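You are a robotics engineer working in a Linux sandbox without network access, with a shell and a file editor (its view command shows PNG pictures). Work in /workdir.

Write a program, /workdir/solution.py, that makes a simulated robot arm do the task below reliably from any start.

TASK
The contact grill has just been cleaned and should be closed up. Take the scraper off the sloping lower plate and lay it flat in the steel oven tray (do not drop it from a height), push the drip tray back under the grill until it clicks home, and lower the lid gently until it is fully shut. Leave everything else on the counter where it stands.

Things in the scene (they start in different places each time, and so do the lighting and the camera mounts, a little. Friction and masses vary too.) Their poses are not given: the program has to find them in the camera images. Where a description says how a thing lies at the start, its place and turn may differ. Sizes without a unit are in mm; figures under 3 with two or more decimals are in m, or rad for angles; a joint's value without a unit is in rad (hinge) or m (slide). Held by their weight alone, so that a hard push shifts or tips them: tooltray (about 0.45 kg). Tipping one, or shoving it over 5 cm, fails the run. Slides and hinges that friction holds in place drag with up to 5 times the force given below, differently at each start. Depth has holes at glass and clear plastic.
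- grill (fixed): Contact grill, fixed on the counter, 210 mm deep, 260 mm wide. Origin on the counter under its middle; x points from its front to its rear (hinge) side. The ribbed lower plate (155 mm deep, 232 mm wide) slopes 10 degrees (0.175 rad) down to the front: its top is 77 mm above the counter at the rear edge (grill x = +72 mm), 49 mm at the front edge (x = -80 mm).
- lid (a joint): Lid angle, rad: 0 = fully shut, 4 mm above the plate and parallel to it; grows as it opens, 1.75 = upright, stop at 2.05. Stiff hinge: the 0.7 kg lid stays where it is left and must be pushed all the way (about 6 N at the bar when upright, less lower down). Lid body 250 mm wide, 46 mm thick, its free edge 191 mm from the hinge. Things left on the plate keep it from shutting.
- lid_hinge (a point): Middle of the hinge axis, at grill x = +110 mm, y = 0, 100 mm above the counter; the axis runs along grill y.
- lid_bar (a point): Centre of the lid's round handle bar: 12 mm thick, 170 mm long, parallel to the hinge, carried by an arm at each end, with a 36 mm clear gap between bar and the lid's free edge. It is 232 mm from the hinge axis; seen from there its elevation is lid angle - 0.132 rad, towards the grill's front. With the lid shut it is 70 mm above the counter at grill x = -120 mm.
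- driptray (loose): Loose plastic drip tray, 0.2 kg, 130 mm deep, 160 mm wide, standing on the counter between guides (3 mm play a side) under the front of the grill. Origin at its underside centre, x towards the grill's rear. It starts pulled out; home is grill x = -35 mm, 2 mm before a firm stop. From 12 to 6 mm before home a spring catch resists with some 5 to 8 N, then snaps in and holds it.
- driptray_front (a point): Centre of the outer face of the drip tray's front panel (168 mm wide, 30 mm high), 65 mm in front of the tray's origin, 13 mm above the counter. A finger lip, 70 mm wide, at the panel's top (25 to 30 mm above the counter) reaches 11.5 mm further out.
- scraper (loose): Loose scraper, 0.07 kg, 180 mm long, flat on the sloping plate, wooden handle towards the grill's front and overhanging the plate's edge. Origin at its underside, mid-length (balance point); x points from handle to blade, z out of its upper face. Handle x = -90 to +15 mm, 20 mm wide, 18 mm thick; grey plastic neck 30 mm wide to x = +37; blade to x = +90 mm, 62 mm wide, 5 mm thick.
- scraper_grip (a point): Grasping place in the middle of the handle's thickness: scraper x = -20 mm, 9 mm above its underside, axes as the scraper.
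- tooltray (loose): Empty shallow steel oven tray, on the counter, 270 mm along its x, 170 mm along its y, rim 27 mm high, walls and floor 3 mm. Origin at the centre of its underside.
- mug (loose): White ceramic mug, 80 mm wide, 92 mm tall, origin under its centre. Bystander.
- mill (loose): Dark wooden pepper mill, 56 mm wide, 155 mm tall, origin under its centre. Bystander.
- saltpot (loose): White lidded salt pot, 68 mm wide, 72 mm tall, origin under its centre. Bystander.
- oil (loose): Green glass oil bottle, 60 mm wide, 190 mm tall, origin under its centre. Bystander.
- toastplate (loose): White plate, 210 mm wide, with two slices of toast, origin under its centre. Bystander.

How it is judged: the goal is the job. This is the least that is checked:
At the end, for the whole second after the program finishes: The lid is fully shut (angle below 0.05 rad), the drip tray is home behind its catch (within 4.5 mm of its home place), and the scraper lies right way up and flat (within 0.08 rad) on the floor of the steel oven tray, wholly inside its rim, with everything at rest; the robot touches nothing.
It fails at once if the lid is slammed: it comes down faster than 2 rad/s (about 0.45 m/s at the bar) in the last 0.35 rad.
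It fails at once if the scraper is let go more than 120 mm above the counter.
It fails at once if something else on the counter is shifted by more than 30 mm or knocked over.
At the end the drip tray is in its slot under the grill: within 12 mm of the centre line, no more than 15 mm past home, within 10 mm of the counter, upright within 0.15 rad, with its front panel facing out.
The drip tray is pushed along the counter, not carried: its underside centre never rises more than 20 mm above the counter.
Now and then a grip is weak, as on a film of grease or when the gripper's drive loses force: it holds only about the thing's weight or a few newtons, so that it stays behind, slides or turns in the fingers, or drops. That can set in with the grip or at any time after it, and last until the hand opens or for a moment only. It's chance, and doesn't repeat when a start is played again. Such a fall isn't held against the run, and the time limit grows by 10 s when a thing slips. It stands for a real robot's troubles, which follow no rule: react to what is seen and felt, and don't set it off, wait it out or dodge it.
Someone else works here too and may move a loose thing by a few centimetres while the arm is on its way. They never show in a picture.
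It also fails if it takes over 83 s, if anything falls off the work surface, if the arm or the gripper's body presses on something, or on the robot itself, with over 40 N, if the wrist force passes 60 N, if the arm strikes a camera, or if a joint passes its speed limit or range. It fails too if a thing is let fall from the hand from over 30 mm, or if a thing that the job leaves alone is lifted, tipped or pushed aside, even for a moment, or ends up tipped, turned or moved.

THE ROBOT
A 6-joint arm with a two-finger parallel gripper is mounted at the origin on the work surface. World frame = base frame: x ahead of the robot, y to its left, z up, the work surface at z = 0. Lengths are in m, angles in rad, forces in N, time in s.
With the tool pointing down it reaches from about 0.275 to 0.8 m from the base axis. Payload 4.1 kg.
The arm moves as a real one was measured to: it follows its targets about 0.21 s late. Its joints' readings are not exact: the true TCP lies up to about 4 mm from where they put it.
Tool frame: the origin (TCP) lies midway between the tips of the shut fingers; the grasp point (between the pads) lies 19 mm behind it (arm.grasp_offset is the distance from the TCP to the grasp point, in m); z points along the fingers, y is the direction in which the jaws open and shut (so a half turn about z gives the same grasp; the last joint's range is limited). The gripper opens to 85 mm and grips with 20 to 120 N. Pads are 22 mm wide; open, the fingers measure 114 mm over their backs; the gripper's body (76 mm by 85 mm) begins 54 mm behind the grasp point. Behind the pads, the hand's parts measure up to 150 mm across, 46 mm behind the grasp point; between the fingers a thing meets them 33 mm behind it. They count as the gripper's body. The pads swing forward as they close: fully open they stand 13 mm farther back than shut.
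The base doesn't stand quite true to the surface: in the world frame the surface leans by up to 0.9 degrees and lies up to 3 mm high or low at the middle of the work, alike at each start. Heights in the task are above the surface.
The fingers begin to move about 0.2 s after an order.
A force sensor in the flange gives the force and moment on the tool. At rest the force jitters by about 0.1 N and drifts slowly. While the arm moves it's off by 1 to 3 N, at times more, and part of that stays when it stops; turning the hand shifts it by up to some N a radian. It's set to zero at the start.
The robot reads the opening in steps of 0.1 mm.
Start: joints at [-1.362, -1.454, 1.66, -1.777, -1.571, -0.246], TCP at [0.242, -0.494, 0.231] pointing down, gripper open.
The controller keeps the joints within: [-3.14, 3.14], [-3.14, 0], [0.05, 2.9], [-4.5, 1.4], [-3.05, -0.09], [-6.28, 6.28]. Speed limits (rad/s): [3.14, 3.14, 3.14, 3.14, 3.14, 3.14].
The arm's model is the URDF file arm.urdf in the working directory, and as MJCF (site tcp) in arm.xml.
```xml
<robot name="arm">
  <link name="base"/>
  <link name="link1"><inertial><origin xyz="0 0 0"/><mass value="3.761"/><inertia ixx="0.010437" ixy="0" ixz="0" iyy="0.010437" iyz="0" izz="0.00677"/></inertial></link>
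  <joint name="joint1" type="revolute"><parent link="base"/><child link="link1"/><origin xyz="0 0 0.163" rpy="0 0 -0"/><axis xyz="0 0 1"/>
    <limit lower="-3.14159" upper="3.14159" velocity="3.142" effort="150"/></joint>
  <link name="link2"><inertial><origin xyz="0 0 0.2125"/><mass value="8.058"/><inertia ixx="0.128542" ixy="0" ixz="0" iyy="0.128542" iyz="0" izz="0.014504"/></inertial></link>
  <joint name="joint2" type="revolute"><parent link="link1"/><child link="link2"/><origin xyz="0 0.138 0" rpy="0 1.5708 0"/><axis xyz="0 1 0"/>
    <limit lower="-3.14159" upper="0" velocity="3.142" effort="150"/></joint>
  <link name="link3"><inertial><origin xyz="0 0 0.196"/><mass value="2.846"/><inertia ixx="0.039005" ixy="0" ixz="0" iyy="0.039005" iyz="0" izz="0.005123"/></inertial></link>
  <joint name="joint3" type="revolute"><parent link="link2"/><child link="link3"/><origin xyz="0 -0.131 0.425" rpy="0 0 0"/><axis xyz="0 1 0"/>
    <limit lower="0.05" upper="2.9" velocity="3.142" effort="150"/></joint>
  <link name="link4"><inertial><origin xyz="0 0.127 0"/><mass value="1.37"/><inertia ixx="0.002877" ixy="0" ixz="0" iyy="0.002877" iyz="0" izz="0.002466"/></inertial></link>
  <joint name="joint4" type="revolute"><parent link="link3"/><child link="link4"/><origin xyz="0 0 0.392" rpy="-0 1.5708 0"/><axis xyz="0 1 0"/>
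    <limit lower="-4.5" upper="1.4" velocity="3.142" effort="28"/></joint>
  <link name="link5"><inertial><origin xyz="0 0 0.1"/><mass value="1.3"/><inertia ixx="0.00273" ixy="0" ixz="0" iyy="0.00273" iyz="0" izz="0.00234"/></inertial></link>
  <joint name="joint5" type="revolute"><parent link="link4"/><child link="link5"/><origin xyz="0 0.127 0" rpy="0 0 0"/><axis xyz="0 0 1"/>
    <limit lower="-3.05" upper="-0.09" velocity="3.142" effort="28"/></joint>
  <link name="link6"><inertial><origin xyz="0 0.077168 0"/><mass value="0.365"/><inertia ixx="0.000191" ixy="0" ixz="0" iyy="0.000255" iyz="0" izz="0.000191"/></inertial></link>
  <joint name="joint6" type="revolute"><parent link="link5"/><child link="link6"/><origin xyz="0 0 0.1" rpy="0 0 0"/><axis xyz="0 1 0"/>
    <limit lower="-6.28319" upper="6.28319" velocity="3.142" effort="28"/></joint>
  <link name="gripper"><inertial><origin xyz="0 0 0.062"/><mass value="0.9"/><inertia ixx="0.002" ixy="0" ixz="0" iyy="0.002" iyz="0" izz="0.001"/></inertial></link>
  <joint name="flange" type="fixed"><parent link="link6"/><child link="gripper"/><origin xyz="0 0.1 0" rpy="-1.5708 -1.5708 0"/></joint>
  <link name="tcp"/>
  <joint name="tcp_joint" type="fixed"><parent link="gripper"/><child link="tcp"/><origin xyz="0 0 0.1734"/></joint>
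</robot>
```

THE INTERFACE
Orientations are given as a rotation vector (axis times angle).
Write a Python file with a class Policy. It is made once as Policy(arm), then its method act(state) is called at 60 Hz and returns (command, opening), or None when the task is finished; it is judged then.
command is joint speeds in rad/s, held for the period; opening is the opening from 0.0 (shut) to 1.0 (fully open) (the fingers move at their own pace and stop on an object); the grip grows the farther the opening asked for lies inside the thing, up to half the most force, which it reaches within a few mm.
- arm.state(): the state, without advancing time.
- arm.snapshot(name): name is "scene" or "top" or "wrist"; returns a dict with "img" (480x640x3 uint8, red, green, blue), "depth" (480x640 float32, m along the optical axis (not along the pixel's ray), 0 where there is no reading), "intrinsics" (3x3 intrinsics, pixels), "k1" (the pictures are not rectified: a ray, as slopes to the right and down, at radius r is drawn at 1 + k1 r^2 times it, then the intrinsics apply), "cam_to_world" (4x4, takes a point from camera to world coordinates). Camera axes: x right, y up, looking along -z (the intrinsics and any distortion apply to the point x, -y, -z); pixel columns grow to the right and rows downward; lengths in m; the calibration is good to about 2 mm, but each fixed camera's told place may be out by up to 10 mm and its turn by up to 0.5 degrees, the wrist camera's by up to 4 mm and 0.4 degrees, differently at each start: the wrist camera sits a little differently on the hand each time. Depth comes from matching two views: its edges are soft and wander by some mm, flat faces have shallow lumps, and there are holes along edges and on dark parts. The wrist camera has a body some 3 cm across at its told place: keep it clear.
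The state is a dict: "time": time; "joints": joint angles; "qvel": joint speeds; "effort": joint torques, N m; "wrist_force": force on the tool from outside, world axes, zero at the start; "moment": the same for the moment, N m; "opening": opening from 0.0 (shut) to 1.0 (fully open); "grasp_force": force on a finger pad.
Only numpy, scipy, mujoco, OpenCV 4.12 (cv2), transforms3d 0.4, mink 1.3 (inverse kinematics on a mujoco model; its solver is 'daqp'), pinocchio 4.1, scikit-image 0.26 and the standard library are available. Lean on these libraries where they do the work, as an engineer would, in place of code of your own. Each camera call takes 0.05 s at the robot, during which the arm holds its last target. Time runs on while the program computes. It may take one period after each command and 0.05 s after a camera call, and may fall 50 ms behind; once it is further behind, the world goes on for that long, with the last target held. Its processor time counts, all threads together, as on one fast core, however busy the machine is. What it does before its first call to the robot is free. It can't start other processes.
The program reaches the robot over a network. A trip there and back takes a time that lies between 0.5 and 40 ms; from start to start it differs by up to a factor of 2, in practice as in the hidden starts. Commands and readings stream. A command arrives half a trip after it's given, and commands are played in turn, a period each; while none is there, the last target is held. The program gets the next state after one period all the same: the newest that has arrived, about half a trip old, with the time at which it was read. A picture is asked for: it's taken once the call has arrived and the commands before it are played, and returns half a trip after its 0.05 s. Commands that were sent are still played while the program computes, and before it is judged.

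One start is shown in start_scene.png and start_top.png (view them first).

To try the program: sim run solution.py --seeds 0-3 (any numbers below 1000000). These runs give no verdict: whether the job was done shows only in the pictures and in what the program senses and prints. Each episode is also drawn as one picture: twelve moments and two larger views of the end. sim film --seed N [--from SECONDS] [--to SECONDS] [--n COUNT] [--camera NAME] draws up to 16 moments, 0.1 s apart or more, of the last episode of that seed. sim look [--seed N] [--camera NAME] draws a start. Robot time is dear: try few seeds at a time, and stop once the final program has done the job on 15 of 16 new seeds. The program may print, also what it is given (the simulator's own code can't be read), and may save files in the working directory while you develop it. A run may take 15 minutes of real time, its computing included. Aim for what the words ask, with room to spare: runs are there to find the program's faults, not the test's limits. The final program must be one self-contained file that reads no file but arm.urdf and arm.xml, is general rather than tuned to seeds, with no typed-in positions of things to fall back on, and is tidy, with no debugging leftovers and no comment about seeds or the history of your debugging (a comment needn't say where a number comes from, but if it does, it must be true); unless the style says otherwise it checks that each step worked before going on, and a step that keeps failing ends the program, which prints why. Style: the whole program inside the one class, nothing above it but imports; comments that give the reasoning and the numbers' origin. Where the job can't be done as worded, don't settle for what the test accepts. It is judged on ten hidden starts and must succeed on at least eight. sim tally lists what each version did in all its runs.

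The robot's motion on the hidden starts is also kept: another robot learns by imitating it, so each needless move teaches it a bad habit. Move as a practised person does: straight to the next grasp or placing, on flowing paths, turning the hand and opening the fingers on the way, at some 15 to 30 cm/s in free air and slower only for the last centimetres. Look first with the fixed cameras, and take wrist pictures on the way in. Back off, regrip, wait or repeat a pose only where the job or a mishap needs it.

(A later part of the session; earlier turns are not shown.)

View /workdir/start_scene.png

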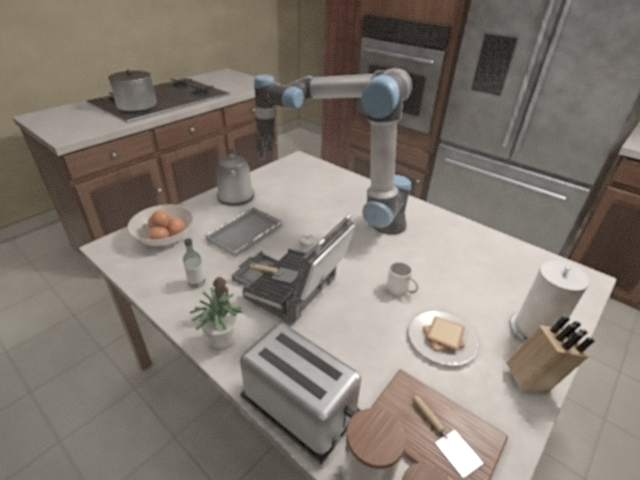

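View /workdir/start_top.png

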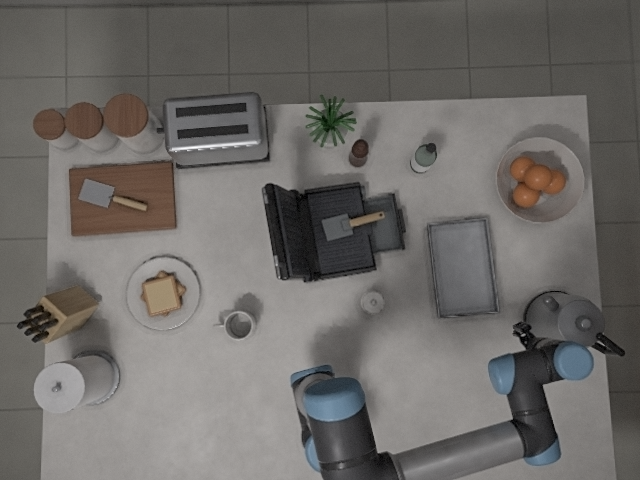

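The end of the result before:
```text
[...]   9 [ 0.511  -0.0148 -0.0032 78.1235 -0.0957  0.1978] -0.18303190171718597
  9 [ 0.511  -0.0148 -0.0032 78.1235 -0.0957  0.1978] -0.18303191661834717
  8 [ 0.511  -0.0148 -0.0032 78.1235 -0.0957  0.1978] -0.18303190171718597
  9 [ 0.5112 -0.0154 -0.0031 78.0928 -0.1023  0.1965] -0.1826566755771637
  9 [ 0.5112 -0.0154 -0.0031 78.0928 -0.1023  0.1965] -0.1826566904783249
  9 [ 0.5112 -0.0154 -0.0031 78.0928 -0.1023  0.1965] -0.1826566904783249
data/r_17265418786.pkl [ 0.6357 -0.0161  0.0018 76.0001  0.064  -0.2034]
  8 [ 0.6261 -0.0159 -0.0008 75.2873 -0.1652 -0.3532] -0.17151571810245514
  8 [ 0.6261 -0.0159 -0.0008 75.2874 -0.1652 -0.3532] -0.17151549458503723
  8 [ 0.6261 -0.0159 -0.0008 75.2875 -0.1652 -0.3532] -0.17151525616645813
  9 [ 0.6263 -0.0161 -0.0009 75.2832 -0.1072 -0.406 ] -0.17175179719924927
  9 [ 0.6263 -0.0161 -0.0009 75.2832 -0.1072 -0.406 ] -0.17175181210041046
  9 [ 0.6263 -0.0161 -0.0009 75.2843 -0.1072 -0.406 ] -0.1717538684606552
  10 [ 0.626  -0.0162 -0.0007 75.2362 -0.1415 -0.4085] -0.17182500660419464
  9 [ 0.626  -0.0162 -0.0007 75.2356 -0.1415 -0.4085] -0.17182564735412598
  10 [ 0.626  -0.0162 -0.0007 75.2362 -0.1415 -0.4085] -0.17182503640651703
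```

```bash
cd /workdir; rm data/r_* data/e_*; python mk.py && sim run dbg.py --seeds 0,2,21,23
```

```text
seed 0: ran (20.77 s, 0.42 s of it while the program computed)
  peaks (forces smoothed over 0.04 s; joint_speed as a share of its limit): {'wrist_N': 19.58, 'joint_speed': 0.49}
  printed:
    Done: scraper in the oven tray, drip tray home, lid shut.
    data/r_17727435279.pkl
    0.00 fit_lid (4ms) 1.934 
    0.00 survey (1491ms) None 
      G 634.8 -13.4 2.3 yaw 74.0 pitch 0.1 roll -0.2
      T 423.0 -285.9 1.4 yaw 170.0 pitch -0.2 roll -0.1 0.30
      S 660.1 -57.3 59.3 yaw 63.0 pitch 10.0 roll 1.7
    2.88 track_lip (4ms) True -171.7 top 29.7 standoff 22.0
    2.88 refine_grill (16ms) None 626.6 -16.1 -0.8 yaw 75.3 pitch -0.1 roll -0.4
    2.88 track_scraper (4ms) True 653.7 -57.5 56.6 yaw 61.6 pitch 9.7 roll 1.9 | in hand 56.1 -5.6 -135.5 yaw -4.1 pitch 0.3 roll 0.1
    3.17 track_scraper (4ms) True 654.3 -56.7 56.7 yaw 61.6 pitch 9.7 roll 2.0 | in hand 18.2 4.8 -101.3 yaw -1.6 pitch -0.2 roll 0.1
    3.57 track_scraper (4ms) True 653.4 -57.0 56.8 yaw 61.9 pitch 9.8 roll 1.8 | in hand 7.7 2.2 -52.2 yaw -0.1 pitch -0.0 roll -0.1
    5.27 track_tray (0ms) None 414.9 -288.5 -1.3 yaw 170.0 pitch -0.4 roll 0.1 0.30
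    5.27 track_scraper (4ms) True 628.4 -80.1 96.1 yaw 54.1 pitch 8.6 roll 2.7 | in hand 8.1 1.3 -4.3 yaw -0.2 pitch 0.1 roll 0.0
    6.05 track_tray (8ms) None 416.3 -279.9 -0.4 yaw 169.4 pitch -0.4 roll 0.1 1.00
    6.05 track_scraper (4ms) True 490.2 -215.9 92.3 yaw 12.4 pitch 2.0 roll 2.5 | in hand 8.1 1.4 -4.1 yaw -0.1 pitch 0.2 roll 0.0
    6.54 track_tray (8ms) None 417.3 -280.4 -0.7 yaw 169.3 pitch -0.4 roll 0.1 1.00
    6.54 track_scraper (4ms) True 421.7 -280.6 79.5 yaw -8.2 pitch 0.6 roll 0.1 | in hand 8.1 1.1 -4.1 yaw -0.3 pitch 0.2 roll 0.0
    8.41 track_tray (8ms) None 425.9 -281.5 -0.0 yaw 169.3 pitch -0.4 roll 0.1 0.79
    8.41 track_scraper (0ms) True 417.6 -281.0 2.5 yaw -11.0 pitch 0.3 roll -0.1 | in hand 8.6 0.5 -12.7 yaw -0.5 pitch 0.2 roll -0.0
    9.14 track_tray (8ms) None 480.6 -291.9 0.4 yaw 169.3 pitch -0.4 roll 0.1 0.89
    9.14 track_lip (0ms) True -171.7 top 29.4 standoff 20.5
    9.52 track_tray (4ms) None 480.6 -291.9 0.4 yaw 169.3 pitch -0.4 roll 0.1 0.46
    9.52 track_lip (4ms) True -171.9 top 29.7 standoff 20.5
    12.05 track_lip (0ms) True -107.5 top 30.3 standoff 22.0
    13.86 fit_lid (4ms) 1.95 
    19.43 fit_lid (4ms) -0.01 
seed 2: ran (20.03 s, 0.42 s of it while the program computed)
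  peaks (forces smoothed over 0.04 s; joint_speed as a share of its limit): {'wrist_N': 20.72, 'joint_speed': 0.5}; upsets: ['tooltray was moved 19 mm at 5.4 s']
  printed:
    Done: scraper in the oven tray, drip tray home, lid shut.
    data/r_17735259114.pkl
    0.00 fit_lid (4ms) 1.974 
    0.00 survey (1461ms) None 
      G 526.9 -13.0 8.2 yaw 78.0 pitch 0.2 roll -0.6
      T 465.0 -328.5 7.4 yaw 175.0 pitch -0.6 roll -0.1 0.33
      S 502.6 -52.9 63.3 yaw 83.5 pitch 10.1 roll -1.5
    2.52 track_lip (0ms) True -182.5 top 29.8 standoff 22.0
    2.52 refine_grill (12ms) None 510.7 -15.0 -3.3 yaw 77.9 pitch -0.1 roll 0.2
    2.52 track_scraper (4ms) True 488.3 -54.9 52.2 yaw 83.7 pitch 9.9 roll -0.6 | in hand 54.8 -0.4 -143.7 yaw -2.1 pitch 0.5 roll 0.9
    2.91 track_scraper (4ms) True 488.6 -53.6 52.4 yaw 83.4 pitch 9.8 roll -0.5 | in hand 12.4 12.7 -98.9 yaw -0.2 pitch -0.2 roll 0.9
    3.30 track_scraper (4ms) True 488.5 -54.2 52.4 yaw 83.3 pitch 9.9 roll -0.6 | in hand 7.8 3.1 -51.6 yaw -0.3 pitch -0.1 roll 0.1
    4.97 track_tray (4ms) None 448.8 -330.5 -2.7 yaw 175.0 pitch 0.2 roll 0.1 0.33
    4.97 track_scraper (4ms) True 485.9 -74.4 90.3 yaw 76.0 pitch 9.3 roll 0.6 | in hand 8.1 0.4 -4.1 yaw -0.5 pitch 0.2 roll 0.0
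    5.64 track_tray (12ms) None 466.5 -337.0 -3.0 yaw 176.3 pitch 0.2 roll 0.1 0.99
    5.64 track_scraper (4ms) True 465.5 -227.7 90.9 yaw 27.1 pitch 2.2 roll 2.9 | in hand 7.5 0.4 -4.1 yaw -0.5 pitch 0.2 roll 0.0
    6.16 track_tray (8ms) None 467.2 -338.6 -2.7 yaw 176.5 pitch 0.2 roll 0.1 1.00
    6.16 track_scraper (4ms) True 454.7 -324.5 77.0 yaw -2.3 pitch -0.1 roll 0.2 | in hand 8.0 0.3 -4.1 yaw -0.5 pitch 0.2 roll 0.0
    8.02 track_tray (12ms) None 476.3 -339.9 -2.3 yaw 176.2 pitch 0.2 roll 0.1 0.81
    8.02 track_scraper (0ms) True 467.1 -338.6 0.9 yaw -3.4 pitch 0.3 roll -0.1 | in hand 8.0 0.3 -12.5 yaw -0.3 pitch 0.7 roll -0.0
    8.54 track_tray (9ms) None 467.5 -338.4 -2.6 yaw 176.5 pitch 0.2 roll 0.1 0.87
    8.54 track_lip (0ms) True -184.7 top 30.5 standoff 22.0
    8.92 track_tray (8ms) None 467.1 -338.1 -2.9 yaw 175.8 pitch 0.2 roll 0.1 0.77
    8.92 track_lip (0ms) True -184.2 top 30.2 standoff 22.0
    11.51 track_lip (0ms) True -108.9 top 30.2 standoff 22.0
    13.33 fit_lid (0ms) 1.966 
    18.68 fit_lid (4ms) -0.01 
seed 21: ran (20.36 s, 0.79 s of it while the program computed)
  peaks (forces smoothed over 0.04 s; joint_speed as a share of its limit): {'wrist_N': 20.84, 'joint_speed': 0.5}
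  printed:
    Done: scraper in the oven tray, drip tray home, lid shut.
    data/r_17724717602.pkl
    0.00 fit_lid (4ms) 1.75 
    0.00 survey (2057ms) None 
      G 522.0 18.0 10.6 yaw 78.0 pitch 0.3 roll -0.5
      T 423.0 -267.0 8.9 yaw -0.0 pitch 0.6 roll 0.2 0.33
      S 538.6 -13.7 69.0 yaw 86.4 pitch 10.1 roll -2.0
    2.90 track_lip (0ms) True -156.0 top 29.4 standoff 22.0
    2.90 refine_grill (16ms) None 508.2 5.5 -1.9 yaw 78.2 pitch -0.3 roll 0.2
    2.90 track_scraper (4ms) True 524.2 -28.2 55.7 yaw 85.9 pitch 9.7 roll -1.2 | in hand 40.8 -1.4 -143.1 yaw -2.1 pitch 0.2 roll 0.6
    3.30 track_scraper (4ms) True 524.4 -27.4 56.1 yaw 86.1 pitch 9.9 roll -1.2 | in hand 0.2 12.1 -96.4 yaw -0.3 pitch -0.1 roll 0.6
    3.67 track_scraper (4ms) True 524.3 -27.4 56.0 yaw 86.1 pitch 9.8 roll -0.9 | in hand 5.0 3.3 -52.9 yaw 0.0 pitch -0.0 roll 0.4
    5.33 track_tray (0ms) None 409.2 -279.5 -0.4 yaw -0.0 pitch -0.2 roll -0.2 0.33
    5.33 track_scraper (4ms) True 516.8 -44.3 92.8 yaw 80.3 pitch 9.4 roll 0.0 | in hand 7.5 0.5 -4.2 yaw 0.1 pitch 0.2 roll 0.0
    5.98 track_tray (12ms) None 407.9 -273.5 -1.3 yaw -1.0 pitch -0.2 roll -0.2 1.00
    5.98 track_scraper (4ms) True 455.4 -182.5 93.2 yaw 32.8 pitch 2.5 roll 2.7 | in hand 7.5 0.4 -4.2 yaw 0.1 pitch 0.2 roll 0.0
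    6.48 track_tray (12ms) None 408.7 -272.5 -1.2 yaw -1.3 pitch -0.2 roll -0.2 1.00
    6.48 track_scraper (4ms) True 413.7 -269.6 80.2 yaw 2.7 pitch -0.1 roll 0.1 | in hand 7.4 0.5 -4.2 yaw 0.0 pitch 0.2 roll 0.0
    8.34 track_tray (16ms) None 419.1 -272.9 -1.0 yaw -1.4 pitch -0.2 roll -0.2 0.80
    8.34 track_scraper (4ms) True 408.5 -272.9 2.2 yaw -1.4 pitch 0.3 roll -0.2 | in hand 7.3 0.1 -12.7 yaw -0.1 pitch 0.8 roll -0.0
    8.88 track_tray (12ms) None 440.6 -272.5 -1.3 yaw -1.1 pitch -0.2 roll -0.2 0.64
    8.88 track_lip (0ms) True -154.2 top 30.3 standoff 21.0
    9.25 track_tray (10ms) None 440.6 -272.5 -1.3 yaw -1.1 pitch -0.2 roll -0.2 0.53
    9.25 track_lip (4ms) True -153.2 top 30.1 standoff 21.5
    11.78 track_lip (0ms) True -105.2 top 30.2 standoff 22.0
    13.46 fit_lid (8ms) 1.742 
    18.80 fit_lid (4ms) -0.01 
seed 23: ran (21.83 s, 0.8 s of it while the program computed)
  peaks (forces smoothed over 0.04 s; joint_speed as a share of its limit): {'wrist_N': 19.29, 'joint_speed': 0.48}; upsets: ['tooltray was moved 27 mm at 1.6 s']
  printed:
    Done: scraper in the oven tray, drip tray home, lid shut.
    data/r_17725247943.pkl
    0.00 fit_lid (0ms) 1.846 
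    0.00 survey (2030ms) None 
      G 609.2 37.3 5.4 yaw 78.0 pitch -0.1 roll -0.4
      T 514.0 -391.4 6.1 yaw 170.0 pitch -0.4 roll 0.1 0.36
      S 599.2 -12.7 59.6 yaw 73.3 pitch 9.9 roll 0.4
    2.99 track_lip (4ms) True -164.6 top 29.8 standoff 22.0
    2.99 refine_grill (16ms) None 602.6 46.1 2.2 yaw 79.0 pitch 0.1 roll 0.1
    2.99 track_scraper (4ms) True 596.4 -5.3 55.6 yaw 74.4 pitch 10.0 roll 0.8 | in hand 67.5 -9.1 -138.8 yaw -1.4 pitch 0.7 roll 0.6
    3.31 track_scraper (4ms) True 596.3 -6.0 55.3 yaw 74.4 pitch 10.0 roll 0.8 | in hand 24.3 4.0 -101.8 yaw 0.8 pitch 0.1 roll 0.6
    3.70 track_scraper (4ms) True 596.2 -5.6 55.2 yaw 74.5 pitch 10.1 roll 0.9 | in hand 9.6 1.4 -52.9 yaw 0.3 pitch 0.1 roll 0.3
    5.48 track_tray (4ms) None 507.4 -382.7 1.2 yaw 170.0 pitch 0.1 roll -0.1 0.36
    5.48 track_scraper (4ms) True 584.5 -57.7 96.6 yaw 62.2 pitch 8.5 roll 2.5 | in hand 8.1 0.8 -4.3 yaw -0.2 pitch 0.2 roll 0.0
    6.39 track_tray (12ms) None 535.1 -363.8 2.2 yaw 169.0 pitch 0.1 roll -0.1 0.99
    6.39 track_scraper (4ms) True 533.3 -281.5 94.3 yaw 12.3 pitch 1.1 roll 2.6 | in hand 8.1 0.6 -4.4 yaw -0.4 pitch 0.2 roll 0.0
    6.92 track_tray (8ms) None 535.8 -364.2 2.4 yaw 169.2 pitch 0.1 roll -0.1 1.00
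    6.92 track_scraper (4ms) True 516.3 -372.5 79.0 yaw -9.0 pitch -0.0 roll 0.3 | in hand 8.1 0.7 -4.3 yaw -0.3 pitch 0.2 roll 0.0
    8.82 track_tray (8ms) None 544.8 -366.3 2.4 yaw 168.9 pitch 0.1 roll -0.1 0.79
    8.82 track_scraper (5ms) True 535.6 -364.7 5.6 yaw -11.0 pitch 0.5 roll 0.1 | in hand 8.1 0.2 -13.3 yaw -0.4 pitch 0.9 roll -0.0
    9.73 track_tray (12ms) None 536.7 -362.5 2.5 yaw 169.1 pitch 0.1 roll -0.1 0.71
    9.73 track_lip (0ms) True -165.2 top 30.3 standoff 22.0
    10.10 track_tray (8ms) None 535.7 -361.7 2.4 yaw 168.6 pitch 0.1 roll -0.1 1.00
    10.10 track_lip (4ms) True -164.2 top 30.1 standoff 22.0
    12.66 track_lip (0ms) True -106.8 top 29.7 standoff 22.0
    14.39 fit_lid (4ms) 1.854 
    20.25 fit_lid (8ms) -0.018 
seed 0 drawn, picture: /workdir/pics/film_14_0.png
seed 2 drawn, picture: /workdir/pics/film_14_2.png
seed 21 drawn, picture: /workdir/pics/film_14_21.png
seed 23 drawn, picture: /workdir/pics/film_14_23.png
4 run
```

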